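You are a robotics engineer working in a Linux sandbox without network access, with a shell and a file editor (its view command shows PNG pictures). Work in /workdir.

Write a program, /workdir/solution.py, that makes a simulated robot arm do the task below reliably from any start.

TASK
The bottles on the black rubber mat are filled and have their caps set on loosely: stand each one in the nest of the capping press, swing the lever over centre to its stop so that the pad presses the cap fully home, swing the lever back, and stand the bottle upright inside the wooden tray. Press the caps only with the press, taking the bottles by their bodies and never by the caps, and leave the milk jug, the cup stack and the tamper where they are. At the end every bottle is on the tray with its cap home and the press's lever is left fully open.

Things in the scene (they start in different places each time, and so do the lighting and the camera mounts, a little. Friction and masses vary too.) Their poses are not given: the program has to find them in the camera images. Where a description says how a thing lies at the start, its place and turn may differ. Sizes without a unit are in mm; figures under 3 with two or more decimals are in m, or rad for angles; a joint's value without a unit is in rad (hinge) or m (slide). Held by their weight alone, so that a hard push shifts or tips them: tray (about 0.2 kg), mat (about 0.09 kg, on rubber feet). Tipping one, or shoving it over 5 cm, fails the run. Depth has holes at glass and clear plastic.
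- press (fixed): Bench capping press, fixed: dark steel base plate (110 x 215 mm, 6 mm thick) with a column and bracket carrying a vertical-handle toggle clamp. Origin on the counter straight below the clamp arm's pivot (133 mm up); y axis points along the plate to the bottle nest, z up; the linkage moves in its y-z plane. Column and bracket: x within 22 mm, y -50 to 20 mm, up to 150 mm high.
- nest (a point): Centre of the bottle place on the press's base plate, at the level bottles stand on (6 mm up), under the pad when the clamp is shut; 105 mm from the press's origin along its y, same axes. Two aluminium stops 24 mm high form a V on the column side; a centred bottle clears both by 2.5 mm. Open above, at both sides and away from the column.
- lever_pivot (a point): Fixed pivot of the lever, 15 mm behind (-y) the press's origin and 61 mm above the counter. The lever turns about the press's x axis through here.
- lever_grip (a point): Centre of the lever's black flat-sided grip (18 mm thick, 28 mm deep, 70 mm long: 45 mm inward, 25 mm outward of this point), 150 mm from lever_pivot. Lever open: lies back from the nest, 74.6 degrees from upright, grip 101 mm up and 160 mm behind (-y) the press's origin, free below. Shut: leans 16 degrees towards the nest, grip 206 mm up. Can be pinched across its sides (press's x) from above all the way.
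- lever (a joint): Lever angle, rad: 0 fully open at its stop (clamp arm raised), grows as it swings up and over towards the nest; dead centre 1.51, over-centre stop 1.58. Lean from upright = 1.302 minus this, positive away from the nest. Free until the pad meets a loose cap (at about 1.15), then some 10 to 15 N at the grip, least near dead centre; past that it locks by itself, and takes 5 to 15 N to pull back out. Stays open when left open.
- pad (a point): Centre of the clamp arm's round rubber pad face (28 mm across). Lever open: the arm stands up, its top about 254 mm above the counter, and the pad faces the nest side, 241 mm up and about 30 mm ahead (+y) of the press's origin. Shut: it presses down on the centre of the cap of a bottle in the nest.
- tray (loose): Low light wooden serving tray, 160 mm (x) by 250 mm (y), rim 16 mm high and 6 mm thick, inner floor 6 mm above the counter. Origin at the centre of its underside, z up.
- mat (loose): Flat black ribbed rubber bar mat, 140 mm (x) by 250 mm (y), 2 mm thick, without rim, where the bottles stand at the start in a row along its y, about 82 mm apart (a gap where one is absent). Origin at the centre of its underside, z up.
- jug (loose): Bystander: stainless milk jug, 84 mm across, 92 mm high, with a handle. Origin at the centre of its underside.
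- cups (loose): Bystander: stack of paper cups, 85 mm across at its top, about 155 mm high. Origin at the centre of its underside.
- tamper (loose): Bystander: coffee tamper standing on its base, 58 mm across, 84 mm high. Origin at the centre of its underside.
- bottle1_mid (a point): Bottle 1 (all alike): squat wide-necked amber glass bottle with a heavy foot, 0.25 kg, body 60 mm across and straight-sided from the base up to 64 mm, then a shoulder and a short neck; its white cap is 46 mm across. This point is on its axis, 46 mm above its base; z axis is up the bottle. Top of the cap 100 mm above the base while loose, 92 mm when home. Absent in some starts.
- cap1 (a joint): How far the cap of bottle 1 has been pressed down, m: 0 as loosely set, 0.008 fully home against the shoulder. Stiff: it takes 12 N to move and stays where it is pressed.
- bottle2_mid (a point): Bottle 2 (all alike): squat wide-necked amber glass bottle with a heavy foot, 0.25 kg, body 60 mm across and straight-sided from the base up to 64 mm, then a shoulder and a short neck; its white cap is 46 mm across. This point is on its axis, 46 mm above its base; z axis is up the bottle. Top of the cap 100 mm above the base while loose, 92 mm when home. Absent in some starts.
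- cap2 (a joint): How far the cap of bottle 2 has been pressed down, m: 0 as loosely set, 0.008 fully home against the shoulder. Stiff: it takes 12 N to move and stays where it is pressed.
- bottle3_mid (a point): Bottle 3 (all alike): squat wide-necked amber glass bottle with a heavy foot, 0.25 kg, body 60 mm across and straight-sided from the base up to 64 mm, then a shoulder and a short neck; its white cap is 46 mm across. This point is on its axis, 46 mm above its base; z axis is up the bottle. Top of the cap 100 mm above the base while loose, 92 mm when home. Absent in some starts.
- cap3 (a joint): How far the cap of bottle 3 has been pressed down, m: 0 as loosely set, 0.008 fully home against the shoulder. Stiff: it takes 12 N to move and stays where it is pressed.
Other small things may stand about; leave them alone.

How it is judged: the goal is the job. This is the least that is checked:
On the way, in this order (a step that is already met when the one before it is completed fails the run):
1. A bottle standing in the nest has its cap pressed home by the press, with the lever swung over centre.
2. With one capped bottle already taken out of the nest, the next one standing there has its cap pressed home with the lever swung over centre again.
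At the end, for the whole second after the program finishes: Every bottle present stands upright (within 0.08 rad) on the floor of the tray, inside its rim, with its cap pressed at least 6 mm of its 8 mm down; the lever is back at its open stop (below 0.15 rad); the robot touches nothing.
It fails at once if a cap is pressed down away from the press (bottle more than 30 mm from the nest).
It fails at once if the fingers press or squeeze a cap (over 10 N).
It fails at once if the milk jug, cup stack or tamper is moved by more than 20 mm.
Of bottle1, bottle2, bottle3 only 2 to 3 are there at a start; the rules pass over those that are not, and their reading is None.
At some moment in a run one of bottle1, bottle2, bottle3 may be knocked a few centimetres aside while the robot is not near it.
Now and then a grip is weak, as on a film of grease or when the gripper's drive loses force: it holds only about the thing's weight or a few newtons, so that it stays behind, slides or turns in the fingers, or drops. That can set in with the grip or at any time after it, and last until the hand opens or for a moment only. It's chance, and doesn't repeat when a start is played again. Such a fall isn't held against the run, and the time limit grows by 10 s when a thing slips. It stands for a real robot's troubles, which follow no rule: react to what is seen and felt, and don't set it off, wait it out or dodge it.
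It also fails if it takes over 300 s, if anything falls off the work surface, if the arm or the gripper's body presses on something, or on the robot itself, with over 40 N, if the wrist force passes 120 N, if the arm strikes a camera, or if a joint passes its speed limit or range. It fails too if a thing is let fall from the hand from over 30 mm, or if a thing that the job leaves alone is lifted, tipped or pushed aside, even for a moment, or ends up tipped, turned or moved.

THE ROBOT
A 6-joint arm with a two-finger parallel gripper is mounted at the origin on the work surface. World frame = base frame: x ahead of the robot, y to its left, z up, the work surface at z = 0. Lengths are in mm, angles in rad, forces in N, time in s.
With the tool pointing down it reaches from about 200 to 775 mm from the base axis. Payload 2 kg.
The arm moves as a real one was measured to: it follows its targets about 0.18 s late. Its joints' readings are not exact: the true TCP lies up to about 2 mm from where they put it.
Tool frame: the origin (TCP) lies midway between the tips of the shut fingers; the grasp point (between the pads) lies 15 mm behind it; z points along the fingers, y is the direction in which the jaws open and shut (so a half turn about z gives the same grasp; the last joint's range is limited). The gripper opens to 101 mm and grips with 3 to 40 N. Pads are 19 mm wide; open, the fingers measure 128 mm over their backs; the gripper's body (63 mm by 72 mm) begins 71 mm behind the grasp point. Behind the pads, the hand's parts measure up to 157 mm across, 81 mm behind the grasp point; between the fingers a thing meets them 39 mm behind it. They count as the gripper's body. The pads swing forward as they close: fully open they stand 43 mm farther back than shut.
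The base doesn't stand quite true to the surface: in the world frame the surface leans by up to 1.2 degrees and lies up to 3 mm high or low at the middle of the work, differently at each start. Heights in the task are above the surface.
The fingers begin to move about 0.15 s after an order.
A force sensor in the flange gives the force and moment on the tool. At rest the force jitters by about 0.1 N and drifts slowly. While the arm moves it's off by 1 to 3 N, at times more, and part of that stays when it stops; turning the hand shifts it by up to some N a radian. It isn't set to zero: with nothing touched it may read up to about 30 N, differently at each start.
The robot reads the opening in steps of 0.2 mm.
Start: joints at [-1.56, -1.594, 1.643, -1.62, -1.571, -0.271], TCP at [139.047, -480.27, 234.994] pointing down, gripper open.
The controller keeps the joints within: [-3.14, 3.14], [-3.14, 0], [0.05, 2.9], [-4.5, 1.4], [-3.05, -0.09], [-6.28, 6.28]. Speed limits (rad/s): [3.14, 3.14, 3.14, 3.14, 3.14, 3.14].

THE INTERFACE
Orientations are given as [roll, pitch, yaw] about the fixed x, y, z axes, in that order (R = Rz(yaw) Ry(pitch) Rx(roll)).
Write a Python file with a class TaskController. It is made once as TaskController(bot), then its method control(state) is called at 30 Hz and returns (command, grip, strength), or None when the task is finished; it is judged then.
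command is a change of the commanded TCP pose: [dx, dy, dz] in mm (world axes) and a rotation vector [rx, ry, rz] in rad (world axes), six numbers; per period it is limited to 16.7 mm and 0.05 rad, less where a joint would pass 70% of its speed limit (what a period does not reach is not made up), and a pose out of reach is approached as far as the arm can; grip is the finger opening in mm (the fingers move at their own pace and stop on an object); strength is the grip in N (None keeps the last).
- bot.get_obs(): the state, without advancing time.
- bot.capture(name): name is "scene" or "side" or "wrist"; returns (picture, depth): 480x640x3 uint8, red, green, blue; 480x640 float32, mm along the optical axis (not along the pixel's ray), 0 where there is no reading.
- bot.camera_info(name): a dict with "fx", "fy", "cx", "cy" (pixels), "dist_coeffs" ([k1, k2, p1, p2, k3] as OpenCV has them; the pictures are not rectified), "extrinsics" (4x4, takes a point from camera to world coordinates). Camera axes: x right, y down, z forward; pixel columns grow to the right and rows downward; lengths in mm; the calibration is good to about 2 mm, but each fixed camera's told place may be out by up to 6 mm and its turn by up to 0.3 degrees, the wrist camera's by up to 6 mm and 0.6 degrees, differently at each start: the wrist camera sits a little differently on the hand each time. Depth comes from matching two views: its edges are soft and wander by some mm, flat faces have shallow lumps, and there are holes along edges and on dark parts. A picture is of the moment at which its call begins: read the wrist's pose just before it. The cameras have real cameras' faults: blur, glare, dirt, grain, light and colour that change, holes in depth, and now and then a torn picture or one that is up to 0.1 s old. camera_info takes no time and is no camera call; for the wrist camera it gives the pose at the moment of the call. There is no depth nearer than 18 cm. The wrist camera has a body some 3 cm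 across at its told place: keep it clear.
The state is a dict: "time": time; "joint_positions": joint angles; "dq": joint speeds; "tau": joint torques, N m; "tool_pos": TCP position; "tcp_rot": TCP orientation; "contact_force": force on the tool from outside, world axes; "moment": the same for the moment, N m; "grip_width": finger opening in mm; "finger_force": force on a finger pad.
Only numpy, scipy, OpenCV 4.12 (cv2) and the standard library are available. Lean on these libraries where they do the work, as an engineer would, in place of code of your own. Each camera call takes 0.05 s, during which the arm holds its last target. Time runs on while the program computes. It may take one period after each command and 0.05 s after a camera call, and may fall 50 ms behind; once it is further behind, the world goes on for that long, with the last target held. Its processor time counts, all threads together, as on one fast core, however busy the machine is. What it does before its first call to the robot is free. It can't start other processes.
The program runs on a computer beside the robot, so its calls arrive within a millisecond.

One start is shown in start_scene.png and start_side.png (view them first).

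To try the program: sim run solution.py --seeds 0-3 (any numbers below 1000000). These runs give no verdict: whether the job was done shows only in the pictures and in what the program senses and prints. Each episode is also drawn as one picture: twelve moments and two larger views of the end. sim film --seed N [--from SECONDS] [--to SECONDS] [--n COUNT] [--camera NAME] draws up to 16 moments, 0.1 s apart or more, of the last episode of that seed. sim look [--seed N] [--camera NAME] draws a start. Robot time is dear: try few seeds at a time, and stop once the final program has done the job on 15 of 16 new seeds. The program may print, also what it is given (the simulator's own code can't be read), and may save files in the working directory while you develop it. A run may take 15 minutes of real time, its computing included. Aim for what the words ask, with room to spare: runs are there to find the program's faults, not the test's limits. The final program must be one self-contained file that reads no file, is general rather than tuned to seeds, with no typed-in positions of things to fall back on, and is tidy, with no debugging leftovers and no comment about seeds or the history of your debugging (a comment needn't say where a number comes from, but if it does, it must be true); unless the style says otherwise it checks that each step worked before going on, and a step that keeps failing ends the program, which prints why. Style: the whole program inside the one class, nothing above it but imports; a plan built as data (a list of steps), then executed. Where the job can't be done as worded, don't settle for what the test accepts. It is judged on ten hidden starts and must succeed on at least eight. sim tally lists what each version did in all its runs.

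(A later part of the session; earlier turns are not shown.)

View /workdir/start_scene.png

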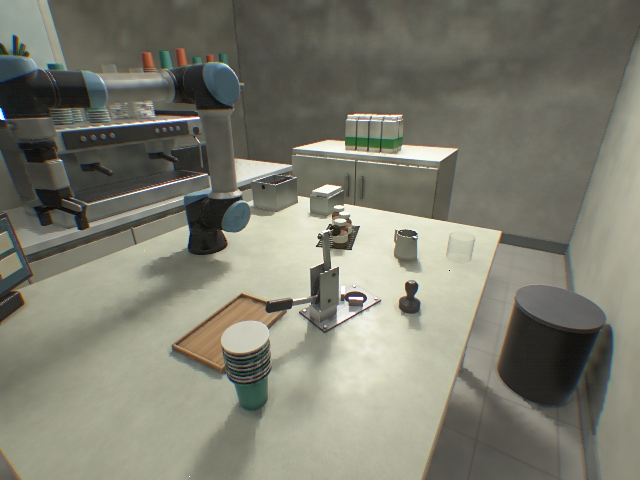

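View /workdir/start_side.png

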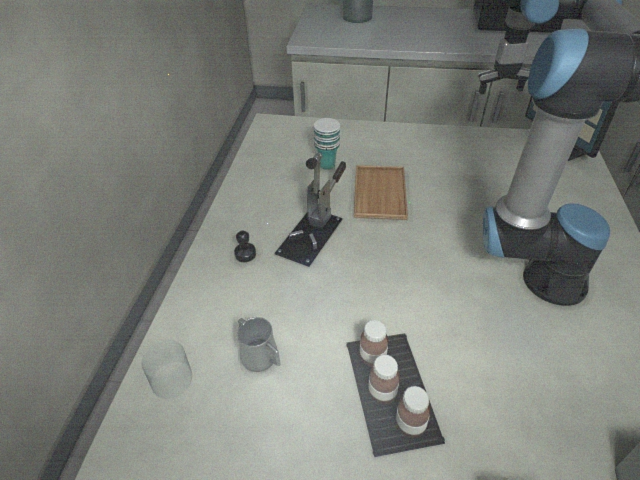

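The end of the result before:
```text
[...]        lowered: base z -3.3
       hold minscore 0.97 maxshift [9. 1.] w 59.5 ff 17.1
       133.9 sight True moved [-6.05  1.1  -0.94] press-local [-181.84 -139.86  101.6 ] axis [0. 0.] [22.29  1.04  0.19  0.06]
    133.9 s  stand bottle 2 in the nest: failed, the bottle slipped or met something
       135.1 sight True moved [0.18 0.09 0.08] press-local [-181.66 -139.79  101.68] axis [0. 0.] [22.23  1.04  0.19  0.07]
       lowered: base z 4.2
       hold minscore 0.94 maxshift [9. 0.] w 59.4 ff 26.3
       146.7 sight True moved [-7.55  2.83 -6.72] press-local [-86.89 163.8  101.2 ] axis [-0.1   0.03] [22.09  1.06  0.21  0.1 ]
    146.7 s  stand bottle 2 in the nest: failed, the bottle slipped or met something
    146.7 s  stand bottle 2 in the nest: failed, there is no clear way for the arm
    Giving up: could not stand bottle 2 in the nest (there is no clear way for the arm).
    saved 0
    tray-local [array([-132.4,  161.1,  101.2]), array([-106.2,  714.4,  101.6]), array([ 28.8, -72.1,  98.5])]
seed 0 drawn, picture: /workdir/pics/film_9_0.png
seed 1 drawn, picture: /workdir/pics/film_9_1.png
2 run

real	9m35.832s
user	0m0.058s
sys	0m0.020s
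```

```bash
cd /workdir; cat > rl.py <<'E'
import pickle,cv2,numpy as np
np.set_printoptions(precision=2,suppress=True,linewidth=170)
def rl(k):
    R=pickle.load(open(f'd/r{k}.pkl','rb'))
    for x in R['shots']:
        x['im']=cv2.imdecode(x['im'],1)
        if x['d'] is not None: x['d']=cv2.imdecode(x['d'],-1).astype(np.float32)/8
    return R
def carries(R):
    out=[];prev=False
    for x in R['shots']:
        c=x['tag']=='carry'
        if c and not prev: out.append([])
        if c: out[-1].append(x)
        prev=c
    return out
E
python3 - <<'E'
from rl import *
rows=[]
for k in (1,0):
    R=rl(k)
    for i,C in enumerate(carries(R)):
        t0,t1=C[0]['st']['time'],C[-1]['st']['time'];h=R['hold'];h=h[(h[:,0]>=t0-.1)&(h[:,0]<=t1+.1)]
        print(k,i,round(t0,1),round(t1,1),' '.join(f'{int(a)},{int(b)}' for a,b in h[:,2:]))
        if abs(h[:,2:]).max()>4: rows.append(np.vstack([C[0]['im'][150:420,130:400,::-1],C[-1]['im'][150:420,130:400,::-1]]))
rows+= [rows[0]*0]*(14-len(rows))
cv2.imwrite('m.png',np.vstack([np.hstack(rows[:7]),np.hstack(rows[7:14])]))
R=rl(1);L=R['log'];L=L[L[:,0]<52];T=R['trace']
for l in L[::7]:
    j=np.argmin(abs(T[:,0]-l[0]));p=(np.linalg.inv(R['counter']@R['press'])@np.r_[T[j,1:4],1])[:3]+[0,15,16-61]
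    print(l,round(1.302-np.arctan2(-p[1],p[2]),3))
E
```

View /workdir/m.png

```text
1 0 22.8 28.8 0,0 0,0 0,0 0,0 0,0 0,0 0,0 0,0 0,0 1,1 1,1 0,0 -1,1 0,0 0,1 0,1 0,0 0,0 0,0 -1,-1 -1,-1 -1,-1
1 1 61.1 65.3 1,1 0,0 0,0 0,0 0,0 0,0 0,0 0,0 1,1 1,1 1,1 1,1 1,1 0,1 0,0 0,0
1 2 73.9 80.3 0,0 0,0 0,0 0,0 0,0 0,0 0,0 0,0 0,1 1,0 1,1 1,1 1,1 1,1 1,0 1,1 0,0 0,0 0,-2 0,-1 1,0 -1,-1 0,0 -1,-1
1 3 107.5 110.7 0,0 0,0 0,1 0,0 0,0 0,0 0,0 0,0 0,-1 1,-1 1,-4 2,-8 0,-10
1 4 118.2 121.4 0,0 0,0 0,0 0,0 0,0 0,0 0,0 0,0 -1,-1 -2,-2 -2,-2 -9,-2 -6,-3
1 5 128.2 130.7 0,0 1,-1 0,-2 0,-2 0,-2 0,-2 0,-2 0,-2 0,-2 0,-2
1 6 138.3 145.7 0,0 0,0 0,0 0,0 0,0 0,0 0,0 0,0 0,0 0,0 0,0 0,0 0,0 0,0 0,0 0,0 0,0 0,0 -1,0 0,1 0,1 0,0 0,0 -1,0 0,1 -1,0 -1,0
1 7 172.9 175.8 0,0 1,1 0,0 0,0 0,0 0,0 0,0 0,0 0,-1 0,-2 4,-4 3,-6
1 8 183.3 187.4 0,0 0,0 0,0 0,0 0,0 0,0 0,0 -1,-1 -1,-1 -1,-1 -7,0 -2,-1 -2,-1 -2,-2 -3,-2 -3,-2 -3,-2
0 0 23.6 25.4 0,0 0,0 0,0 0,0 0,0 0,0 9,-3 8,-3
0 1 33.1 38.6 0,0 0,0 0,0 0,0 0,0 0,0 1,0 0,0 0,0 0,0 0,0 1,-1 1,-1 1,-1 1,-2 1,-2 1,-2 1,-2 1,-2 7,-4 7,-4
0 2 46.1 49.4 0,0 0,0 0,0 0,0 0,0 0,0 0,0 0,0 0,0 0,0 -1,0 0,0 0,0
0 3 78.2 80.5 0,0 0,0 0,0 0,0 0,0 0,0 4,-2 4,-2 5,-2 5,-2
0 4 92.2 94.2 0,0 0,0 0,0 0,0 0,0 0,0 0,0 8,-3 7,-3
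0 5 102.4 106.6 0,0 0,0 0,0 0,0 0,0 0,0 0,0 0,0 0,0 0,0 -1,-1 -1,-1 -1,-1 -2,-2 -2,-2 -2,-2
0 6 115.8 118.2 0,0 0,0 0,0 0,0 0,0 0,0 0,0 1,-1 11,-4 12,-5
0 7 128.7 129.6 0,0 0,0 9,0 7,1
0 8 137.3 142.5 0,0 0,0 0,0 0,0 0,0 0,0 0,0 0,0 0,0 0,0 0,0 0,0 0,0 0,0 0,0 0,0 1,0 1,0 8,0 9,0
[36.88  0.    0.    0.    0.    0.    0.   49.92  0.  ] 0.001
[37.12  0.    0.22 -0.   -0.38  0.    0.   40.8   0.  ] 0.0
[37.35  0.    8.81  0.77 -0.38  0.06  0.   17.28 31.93] 0.003
[37.58  0.    7.59  0.91 -0.05  0.25  0.   17.28 32.11] 0.003
[37.82  0.    6.06  1.06  0.63  0.38  0.   17.28 32.25] 0.003
[38.05  0.    4.82  1.19  1.1   0.46  0.   17.28 32.34] 0.003
[38.38  0.04  6.52  1.2  -3.17  0.54  0.   17.28 31.7 ] 0.005
[38.62  0.17  5.39 -1.45 -5.21  0.69  0.   17.28 31.58] 0.058
[38.85  0.35  4.55 -3.42 -4.03  0.79 -0.01 17.28 31.28] 0.188
[39.08  0.57  2.97 -6.56 -2.44  0.83 -0.1  17.28 30.95] 0.374
[39.32  0.78  2.71 -7.89 -2.92  0.83 -0.25 17.28 31.05] 0.587
[39.55  0.96  3.45 -9.67 -2.29  0.83 -0.43 17.28 31.19] 0.795
[39.78  1.07  3.69 -9.17 -2.91  0.87 -0.64 17.28 31.3 ] 0.964
[40.02  1.1   4.52 -9.21 -2.04  0.92 -0.85 17.28 31.43] 1.066
[40.25  1.14  3.46 -7.13 -3.11  0.94 -1.04 17.28 31.51] 1.1
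[40.48  1.22  3.48 -5.19 -2.71  0.95 -1.16 17.28 31.9 ] 1.146
[40.72  1.33  2.11 -4.63 -6.1   0.95 -1.21 17.28 32.13] 1.231
[40.95  1.44  1.37 -3.57 -6.81  0.95 -1.26 17.28 32.54] 1.335
[41.18  1.51  1.42 -2.01 -5.05  0.95 -1.27 17.28 32.95] 1.437
[41.42  1.53  2.03 -1.81 -3.16  0.95 -1.27 17.28 33.16] 1.504
[41.65  1.55  1.07 -1.76 -2.87  0.95 -1.27 17.28 33.21] 1.529
[41.88  1.56  1.25 -0.81 -2.92  0.95 -1.27 17.28 33.26] 1.544
[42.12  1.57  1.71 -1.2  -2.75  0.95 -1.27 17.28 33.34] 1.558
[42.35  1.59  1.54 -0.82 -2.99  0.95 -1.27 17.28 33.41] 1.572
[42.58  1.6   1.28  0.14 -2.81  0.95 -1.27 17.28 33.48] 1.587
[42.82  1.62  2.07  0.25 -1.22  0.95 -1.27 17.28 33.55] 1.601
[43.05  1.63  1.5   0.64 -1.53  0.95 -1.27 17.28 33.63] 1.615
[43.28  1.64  1.31  1.12 -1.66  0.95 -1.27 17.28 33.71] 1.629
[43.52  1.66 -0.79  2.09 -7.73  0.95 -1.27 17.28 34.24] 1.639
[ 43.75   1.67  -4.5    3.86 -19.26   0.94  -1.26  17.28  35.06] 1.641
[ 43.98   1.65  -5.08   4.19 -25.8    0.86  -1.21  17.28  35.42] 1.642
[44.22  1.57  2.66 -0.93  0.33  0.85 -1.2  17.28 33.53] 1.634
[44.45  1.45  2.54 -2.44  5.24  0.85 -1.2  17.28 32.88] 1.56
[44.68  1.33  2.02 -1.67  1.32  0.86 -1.2  17.28 32.7 ] 1.444
[44.92  1.24  1.9  -1.43  4.02  0.86 -1.21 17.28 32.61] 1.328
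[45.15  1.2   1.75 -1.49  2.51  0.86 -1.21 17.28 32.4 ] 1.243
[45.38  1.17  2.36 -1.93  3.04  0.86 -1.21 17.28 32.35] 1.207
[45.62  1.06  1.86 -1.68  3.23  0.86 -1.21 17.28 32.39] 1.16
[45.85  0.89  1.03  0.78  3.84  0.86 -1.21 17.28 32.63] 1.045
[46.08  0.68 -2.57  4.07  3.93  0.86 -1.2  17.28 32.91] 0.871
[46.32  0.46 -3.18  4.83  3.37  0.86 -1.14 17.28 33.1 ] 0.661
[46.55  0.27 -2.07  5.65  4.05  0.85 -1.1  17.28 33.19] 0.446
[46.78  0.12 -1.73  5.64  3.55  0.85 -0.99 17.28 33.21] 0.257
[47.02  0.05 -0.72  6.48  2.25  0.85 -0.9  17.28 33.18] 0.12
[47.25  0.03  1.35  5.56  1.47  0.85 -0.79 17.28 33.08] 0.053
[47.48  0.02  0.55  5.98  1.97  0.85 -0.69 17.28 33.13] 0.033
[47.72  0.    0.67  5.54  2.19  0.85 -0.6  17.28 33.13] 0.019
[47.95 -0.01 -1.12  4.96  8.24  0.85 -0.52 17.28 33.96] 0.006
```

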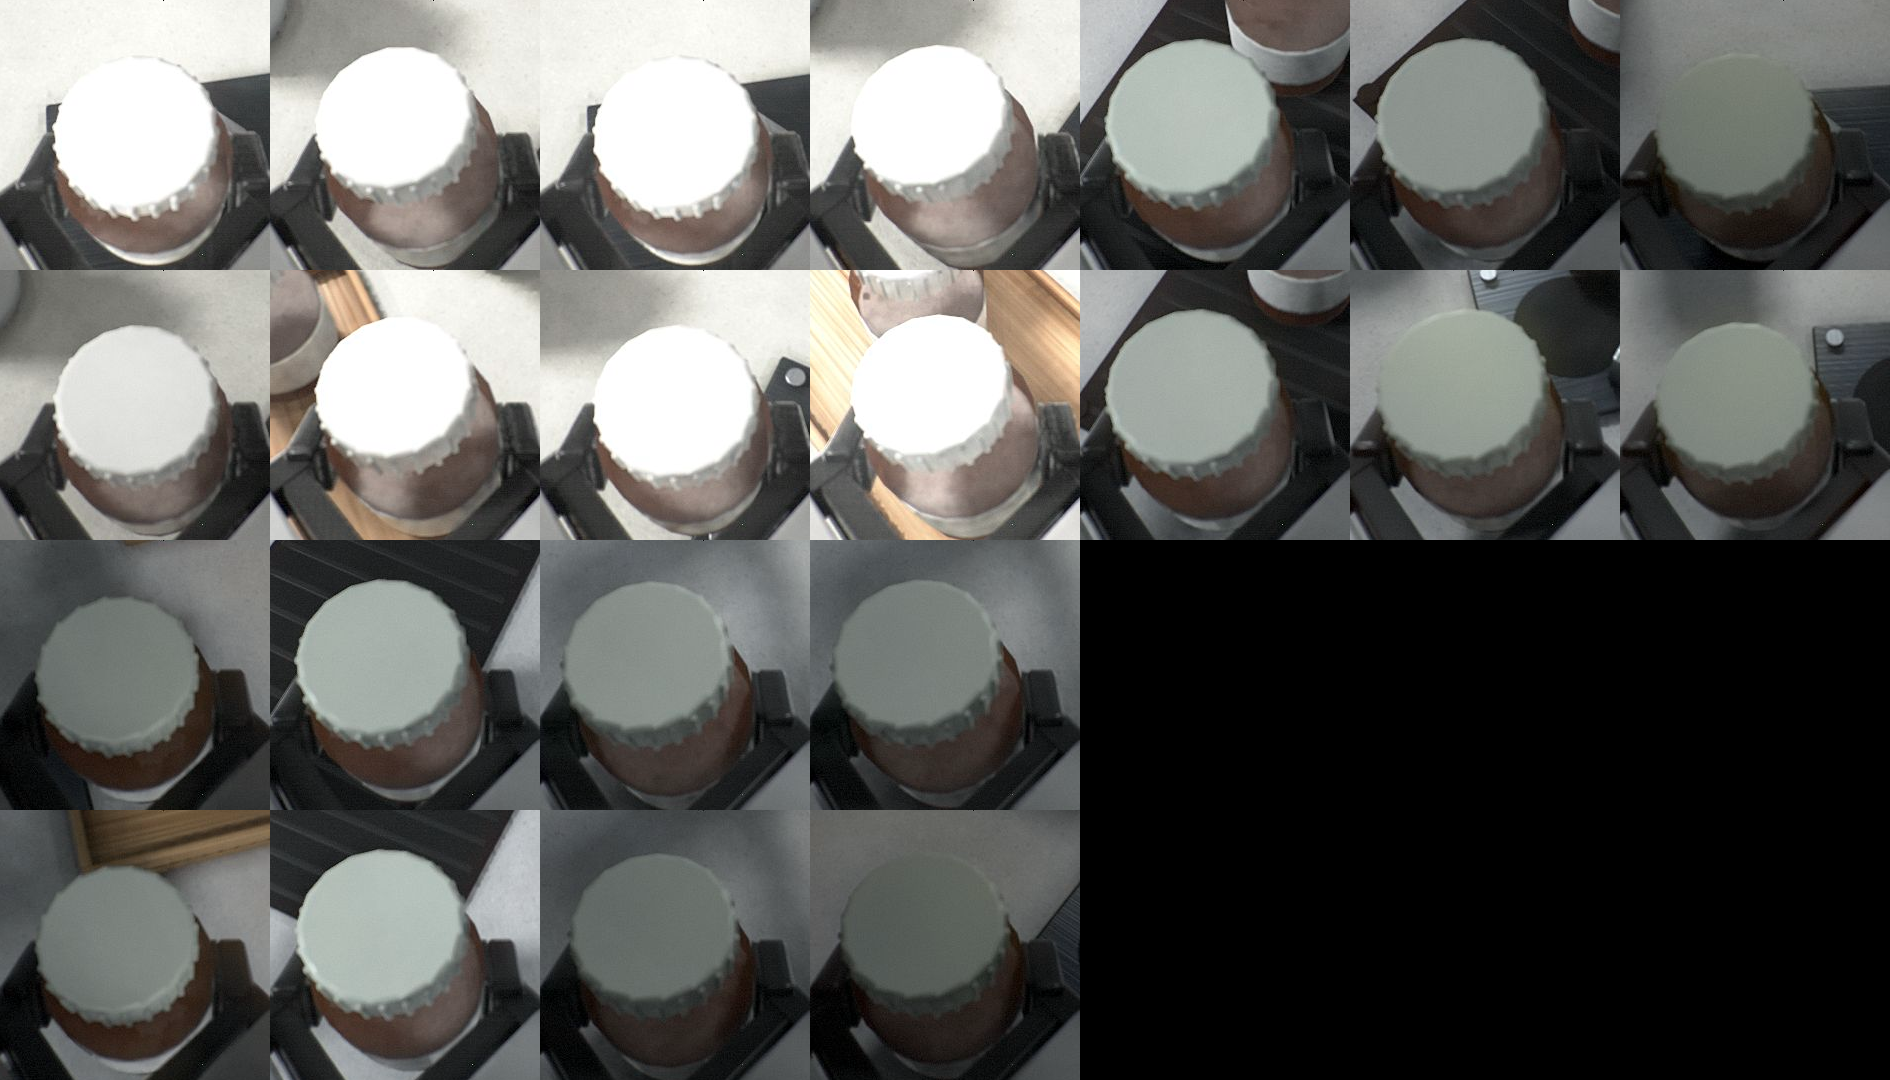

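```bash
cd /workdir; python3 - <<'E'
from ed import Ed
e=Ed()
e.fn("hold_guard",'''
    def hold_guard(self, bottle):
        """A check that tells when the held bottle has moved in the fingers.

        Besides the fingers' width it watches, a few times a second, where the cap is in the wrist picture.
        """
        angles = np.linspace(0, 2 * np.pi, 64, endpoint=False)
        face = np.column_stack([np.cos(angles), np.sin(angles), np.zeros(64)])
        face[:, 2] = -face[:, :2] @ bottle.axis[:2] / bottle.axis[2]
        rim = self.project(self.capture("wrist"), bottle.top + (self.CAP_RADIUS - 0.5) * face)
        rim = self.track_rim(rim, sideways=14)
        calls = itertools.count(1)

        def shifted():
            moved = (self.track_rim(rim, sideways=2) - rim).mean(axis=0)
            self.holdlog.append((self.state["time"], 1, *moved))
            return abs(moved[1]) > 5

        def slipped(now=False):
            if self.state["grip_width"] < 2 * self.BOTTLE_RADIUS - 4:
                return True
            return (now or next(calls) % 7 == 0) and shifted() and shifted()    # one picture may be torn
        return slipped
''')
e.rep("held = self.hold_guard()","held = self.hold_guard(bottle)")
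e.rep('''    def rough_press(self, views):''','''    def track_rim(self, rim, sideways):
        """Takes a wrist picture and shifts and scales the outline of a cap (pixels) onto the edges in it."""
        picture = cv2.GaussianBlur(self.bot.capture("wrist")[0], (0, 0), 1.2)
        tangent = np.roll(rim, 1, axis=0) - np.roll(rim, -1, axis=0)
        normal = tangent[:, ::-1] * [1, -1] / np.linalg.norm(tangent, axis=1, keepdims=True)
        trials = np.array(list(itertools.product(range(-sideways, sideways + 1, 2), range(-24, 25),
                                                 np.linspace(-0.08, 0.04, 7))))
        rims = rim + trials[:, None, :2] + trials[:, 2, None, None] * (rim - rim.mean(axis=0))
        inner, outer = (cv2.remap(picture, (rims + side * normal).astype(np.float32), None, cv2.INTER_LINEAR)
                        for side in (-1.5, 1.5))
        return rims[np.argmax(np.log(4.0 + cv2.absdiff(inner, outer).max(axis=2)).sum(axis=1))]

    def rough_press(self, views):''')
e.save()
E
cat > th.py <<'E'
from rl import *
from solution import TaskController as TC
from scipy.spatial.transform import Rotation
from types import SimpleNamespace as NS
import time,sys
rows=[]
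for k in map(int,sys.argv[1:]):
    R=rl(k)
    c=TC.__new__(TC);c.counter=R['counter'];c.camera_fix=R['fix']
    for i,C in enumerate(carries(R)):
        c.state=C[0]['st'];c.target=c.measured_pose()
        a=np.linspace(0,2*np.pi,64,endpoint=False);face=np.c_[np.cos(a),np.sin(a),0*a]
        prev=[x for x in R['shots'] if x['st']['time']<C[0]['st']['time']]
        h=55 if c.pad_centre()[2]<0 else None
        best=None
        c.bot=NS(capture=lambda n:(cur['im'],None));cur=C[0]
        # cap height unknown offline: nest picks are capped
        loc=c.apply(np.linalg.inv(R['press']),c.pad_centre());h=47 if (k,i) in((1,1),(1,3),(1,4),(1,5),(1,7),(1,8),(0,3),(0,4),(0,5)) else 55
        rim0=c.project(NS(name='wrist',info=C[0]['ci']),c.pad_centre()+[0,0,h]+22.5*face)
        rim=c.track_rim(rim0,14);o=[];t=time.process_time()
        for cur in C[1:]: r=c.track_rim(rim,2);o.append(round((r-rim).mean(0)[1]))
        print(k,i,(rim-rim0).mean(0),round(np.ptp(rim[:,0])/np.ptp(rim0[:,0]),2),o,round((time.process_time()-t)/len(o),4))
        im=C[0]['im'][...,::-1].copy();cv2.polylines(im,[rim.round().astype(int)],True,(0,0,255));rows.append(im[150:420,130:400])
rows+= [rows[0]*0]*(-len(rows)%6)
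cv2.imwrite('m.png',np.vstack([np.hstack(rows[j:j+6]) for j in range(0,len(rows),6)]))
E
OMP_NUM_THREADS=1 python3 th.py 1 0
```

View /workdir/m.png

```text
1 0 [-0.  4.] 1.04 [0, 0, 1, 0, 1, 0, 0, 0, 1, 2, 0, -2, -2, -2, -2, 1, -3, 2, 2, -3, -3, -3] 0.0214
1 1 [-4.  0.] 0.98 [1, 0, 0, 0, 0, 0, 2, 1, 1, 0, 0, 0, 2, 0, 0, 0] 0.0189
1 2 [0. 4.] 1.04 [0, 0, 1, 1, 1, 1, 1, 1, 1, 1, 2, 2, -1, 0, -1, -2, -5, -4, -5, -1, 3, -4, 3, -3] 0.0195
1 3 [-4. -1.] 0.98 [4, 0, 5, 0, 0, 0, 0, 0, 0, 0, -1, -2, -2] 0.0203
1 4 [-10.  -9.] 1.02 [0, 1, 1, 1, 1, 1, -6, -7, -7, -7, -7, -7, -7] 0.0219
1 5 [-14.   9.] 1.04 [5, 3, 3, 4, 4, 4, 3, 4, 4, 4] 0.0219
1 6 [-2. -1.] 1.02 [0, 1, 1, 1, 1, 1, 1, 1, 2, 1, 1, 1, 1, -1, 2, -5, 1, 1, 1, 2, 2, 2, 3, 3, 4, 4, 4] 0.0212
1 7 [-4.  0.] 1.0 [0, 5, 0, 0, -1, 0, 0, -1, -1, -2, -2, -2] 0.021
1 8 [-14. -10.] 1.02 [0, -1, -1, -1, -1, -1, -1, -1, -1, -1, -1, -1, -1, -1, -1, -1, -1] 0.0203
0 0 [-2. -2.] 0.98 [0, 0, 1, 1, 1, 1, 0, 0] 0.0215
0 1 [-2. -4.] 0.98 [1, 1, 1, 0, 0, 1, 1, 1, 1, 1, 3, 1, 1, 1, 0, 0, 0, 0, 0, 0, 0] 0.0192
0 2 [-4. 21.] 1.02 [0, -3, -1, -2, -3, -1, 0, 0, -3, -3, 0, 0, 0] 0.0183
0 3 [-2. -4.] 0.98 [0, 2, 0, 0, 3, 0, -1, 0, 0, 0] 0.0181
0 4 [2. 7.] 1.02 [0, 0, -1, -1, -1, -1, 0, -1, -1] 0.021
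0 5 [2. 6.] 1.02 [0, 0, 0, 0, 0, -1, -1, -1, -1, -1, -1, -1, -1, -1, 0, 0] 0.0245
0 6 [-2. -2.] 0.98 [0, 0, 0, 0, 0, 0, 0, 0, 0, 0] 0.0196
0 7 [-6. -3.] 0.96 [0, 0, 2, 3] 0.0184
0 8 [-6. -4.] 0.96 [0, -1, -1, 0, 0, -1, -1, -1, 0, 1, 1, -1, -1, -1, -1, -1, -1, -1, 2, 2] 0.0204
```

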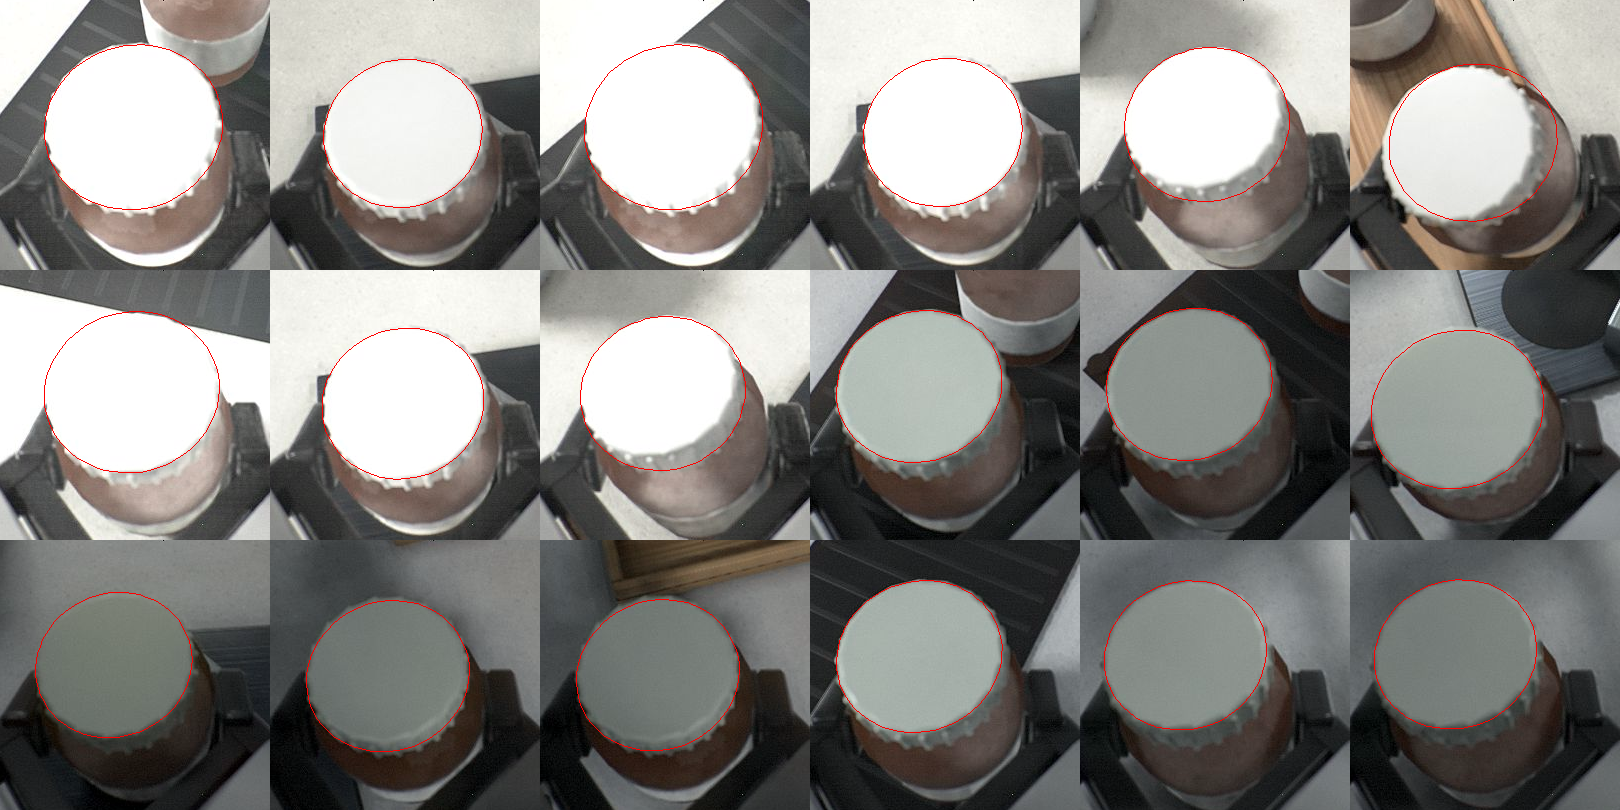

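```bash
cd /workdir; python3 - <<'E'
from ed import Ed
e=Ed()
e.fn("hold_guard",'''
    def hold_guard(self, bottle):
        """A check that tells when the held bottle has moved in the fingers.

        Besides the fingers' width it watches, a few times a second, where the cap is in the wrist picture.
        """
        outline = self.cap_outline(self.capture("wrist"), bottle)
        outline = self.track_outline(outline, range(-12, 13, 2), (-0.03, 0, 0.03))
        calls = itertools.count(1)

        def shifted():
            down = np.mean(self.track_outline(outline, (-2, 0, 2), (-0.08, -0.04, 0)) - outline, axis=(0, 1))[1]
            self.holdlog.append((self.state["time"], 1, 0, down))
            return not -12 < down < 7    # sliding down by 5 mm moves the cap down by about 7 pixels

        def slipped(now=False):
            if self.state["grip_width"] < 2 * self.BOTTLE_RADIUS - 4:
                return True
            return (now or next(calls) % 7 == 0) and shifted() and shifted()    # one picture may be torn
        return slipped
''')
e.fn("track_rim",'''
    def cap_outline(self, view, bottle):
        """Pixels just inside and just outside a cap's visible edges: its top rim and the near part of its lower rim."""
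        angles = np.linspace(0, 2 * np.pi, 64, endpoint=False)
        radial = np.column_stack([np.cos(angles), np.sin(angles), np.zeros(64)])
        radial[:, 2] = -radial[:, :2] @ bottle.axis[:2] / bottle.axis[2]
        near = radial[radial @ (self.camera_pose(view)[:3, 3] - bottle.top) > 1.3 * self.CAP_RADIUS]
        return self.project(view, bottle.top + np.array(
            [np.vstack([(self.CAP_RADIUS + side - self.DR) * radial, (self.CAP_RADIUS + side + self.DL) * near - self.CAP_SKIRT * bottle.axis])
             for side in (-0.45, 0.45)]))

    def track_outline(self, outline, sideways, growths):
        """Takes a wrist picture and shifts and scales a cap's outline onto the edges in it."""
        picture = cv2.GaussianBlur(self.bot.capture("wrist")[0], (0, 0), 1.2)
        trials = np.array(list(itertools.product(sideways, range(-24, 25), growths)), np.float32)[:, None]
        pixels = outline[:, None] + trials[..., :2] + trials[..., 2:] * (outline - outline.mean(axis=(0, 1)))[:, None]
        inner, outer = (cv2.remap(picture, side, None, cv2.INTER_LINEAR) for side in pixels)
        sc = np.log(4.0 + cv2.absdiff(inner, outer).max(axis=2)).mean(axis=1); self.sc = sc.max()
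        return pixels[:, np.argmax(sc)]
''')
e.save()
E
cat > th.py <<'E'
from rl import *
from solution import TaskController as TC
from types import SimpleNamespace as NS
import time,sys,itertools
sets=[]
for k in (1,0):
    R=rl(k)
    for i,C in enumerate(carries(R)):
        if (k,i) in ((1,4),(1,5),(1,8),(0,2)): continue
        sets.append((R,C,47 if (k,i) in((1,1),(1,3),(1,7),(0,3),(0,4),(0,5)) else 55))
def go(dr,dl,sk,full):
    tot=[];rows=[]
    for R,C,h in sets:
        c=TC.__new__(TC);c.counter=R['counter'];c.camera_fix=R['fix'];c.state=C[0]['st'];c.target=c.measured_pose();c.DR,c.DL,c.CAP_SKIRT=dr,dl,sk
        cur=C[0];c.bot=NS(capture=lambda n:(cur['im'],None))
        o0=c.cap_outline(NS(name='wrist',info=C[0]['ci']),NS(top=c.pad_centre()+[0,0,h],axis=np.array([0,0,1.])))
        o=c.track_outline(o0,range(-12,13,2),(-.03,0,.03));tot.append(c.sc)
        if full:
            t=time.process_time();L=[]
            for cur in C[1:]: L.append(round(float(np.mean(c.track_outline(o,(-2,0,2),(-.08,-.04,0))-o,axis=(0,1))[1])))
            print((o-o0).mean((0,1)),round(float(np.ptp(o[0,:,0])/np.ptp(o0[0,:,0])),2),L,round((time.process_time()-t)/len(L),4))
            im=C[0]['im'][...,::-1].copy()
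            for p in o.mean(0): cv2.circle(im,tuple(p.round().astype(int)),1,(0,0,255))
            rows.append(im[150:420,130:400])
    if full: cv2.imwrite('m.png',np.vstack([np.hstack(rows[j:j+7]) for j in (0,7)]))
    return np.mean(tot)
res=sorted((-go(*p,0),p) for p in itertools.product((0,.5,1),(-.5,0,.5),(12,14,16,18,20,22)));print(res[:6]);go(*res[0][1],1)
E
OMP_NUM_THREADS=1 python3 th.py
```

View /workdir/m.png

```text
[(np.float64(-3.3357491103983556), (1, 0, 12)), (np.float64(-3.335376062409587), (1, -0.5, 14)), (np.float64(-3.333008751515539), (1, -0.5, 12)), (np.float64(-3.320167847624203), (1, -0.5, 16)), (np.float64(-3.3103768962323543), (1, 0, 14)), (np.float64(-3.3004991497594736), (0.5, 0, 12))]
[-2.  1.] 1.03 [-1, -1, -1, -1, 0, -1, -1, -1, -1, -1, -1, -1, -1, -1, -1, -1, -1, -1, -2, 0, 0, 0] 0.0165
[-4.  0.] 1.0 [0, 0, 0, 0, 0, 0, 0, 0, 0, 0, 0, 0, 0, 0, 0, 0] 0.0169
[-2. -1.] 1.03 [0, 0, 0, 0, 0, 1, 0, 0, 0, 0, 0, -2, 0, 1, 1, 0, 1, 0, 0, -1, 0, 1, 0, 1] 0.0165
[-4. -1.] 1.0 [0, 0, 0, 0, 0, 0, 0, 0, -1, -1, -1, -2, -2] 0.0158
[-2. -0.] 1.03 [0, 0, 0, 0, 0, 0, 0, 0, 1, 1, 0, 0, 0, 0, 0, 0, 1, 1, 1, 1, 1, 1, 1, 2, 1, 1, 1] 0.0163
[-4. -1.] 1.0 [0, 1, 0, 0, 0, 0, 0, 0, 0, -1, -1, -1] 0.0162
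[-2. -2.] 1.0 [0, 1, 1, 1, 1, 1, 1, 1] 0.0168
[-2. -3.] 1.0 [0, 0, 0, 0, 0, 0, 0, 0, 1, 1, 1, 1, 0, 0, 0, 0, 0, -1, -1, -1, -1] 0.0158
[ 0. -4.] 1.0 [0, 1, 0, 0, 1, 1, 0, 1, 0, 1] 0.0162
[0. 1.] 1.0 [0, 1, 0, 0, 0, 0, 0, 0, 0] 0.016
[0. 1.] 1.0 [0, 0, 0, 0, 0, 0, -1, -1, -1, -1, -1, -1, 0, 0, 0, 0] 0.0163
[-2. -2.] 1.0 [0, 0, 0, 0, 0, 0, 0, 0, 0, 0] 0.0165
[-6. -3.] 0.97 [0, 0, 2, 4] 0.017
[-6. -5.] 0.97 [0, 0, 0, 0, 0, 0, 0, 0, 2, 2, 2, 2, 2, 1, 0, 2, 2, 2, 4, 4] 0.0169
```

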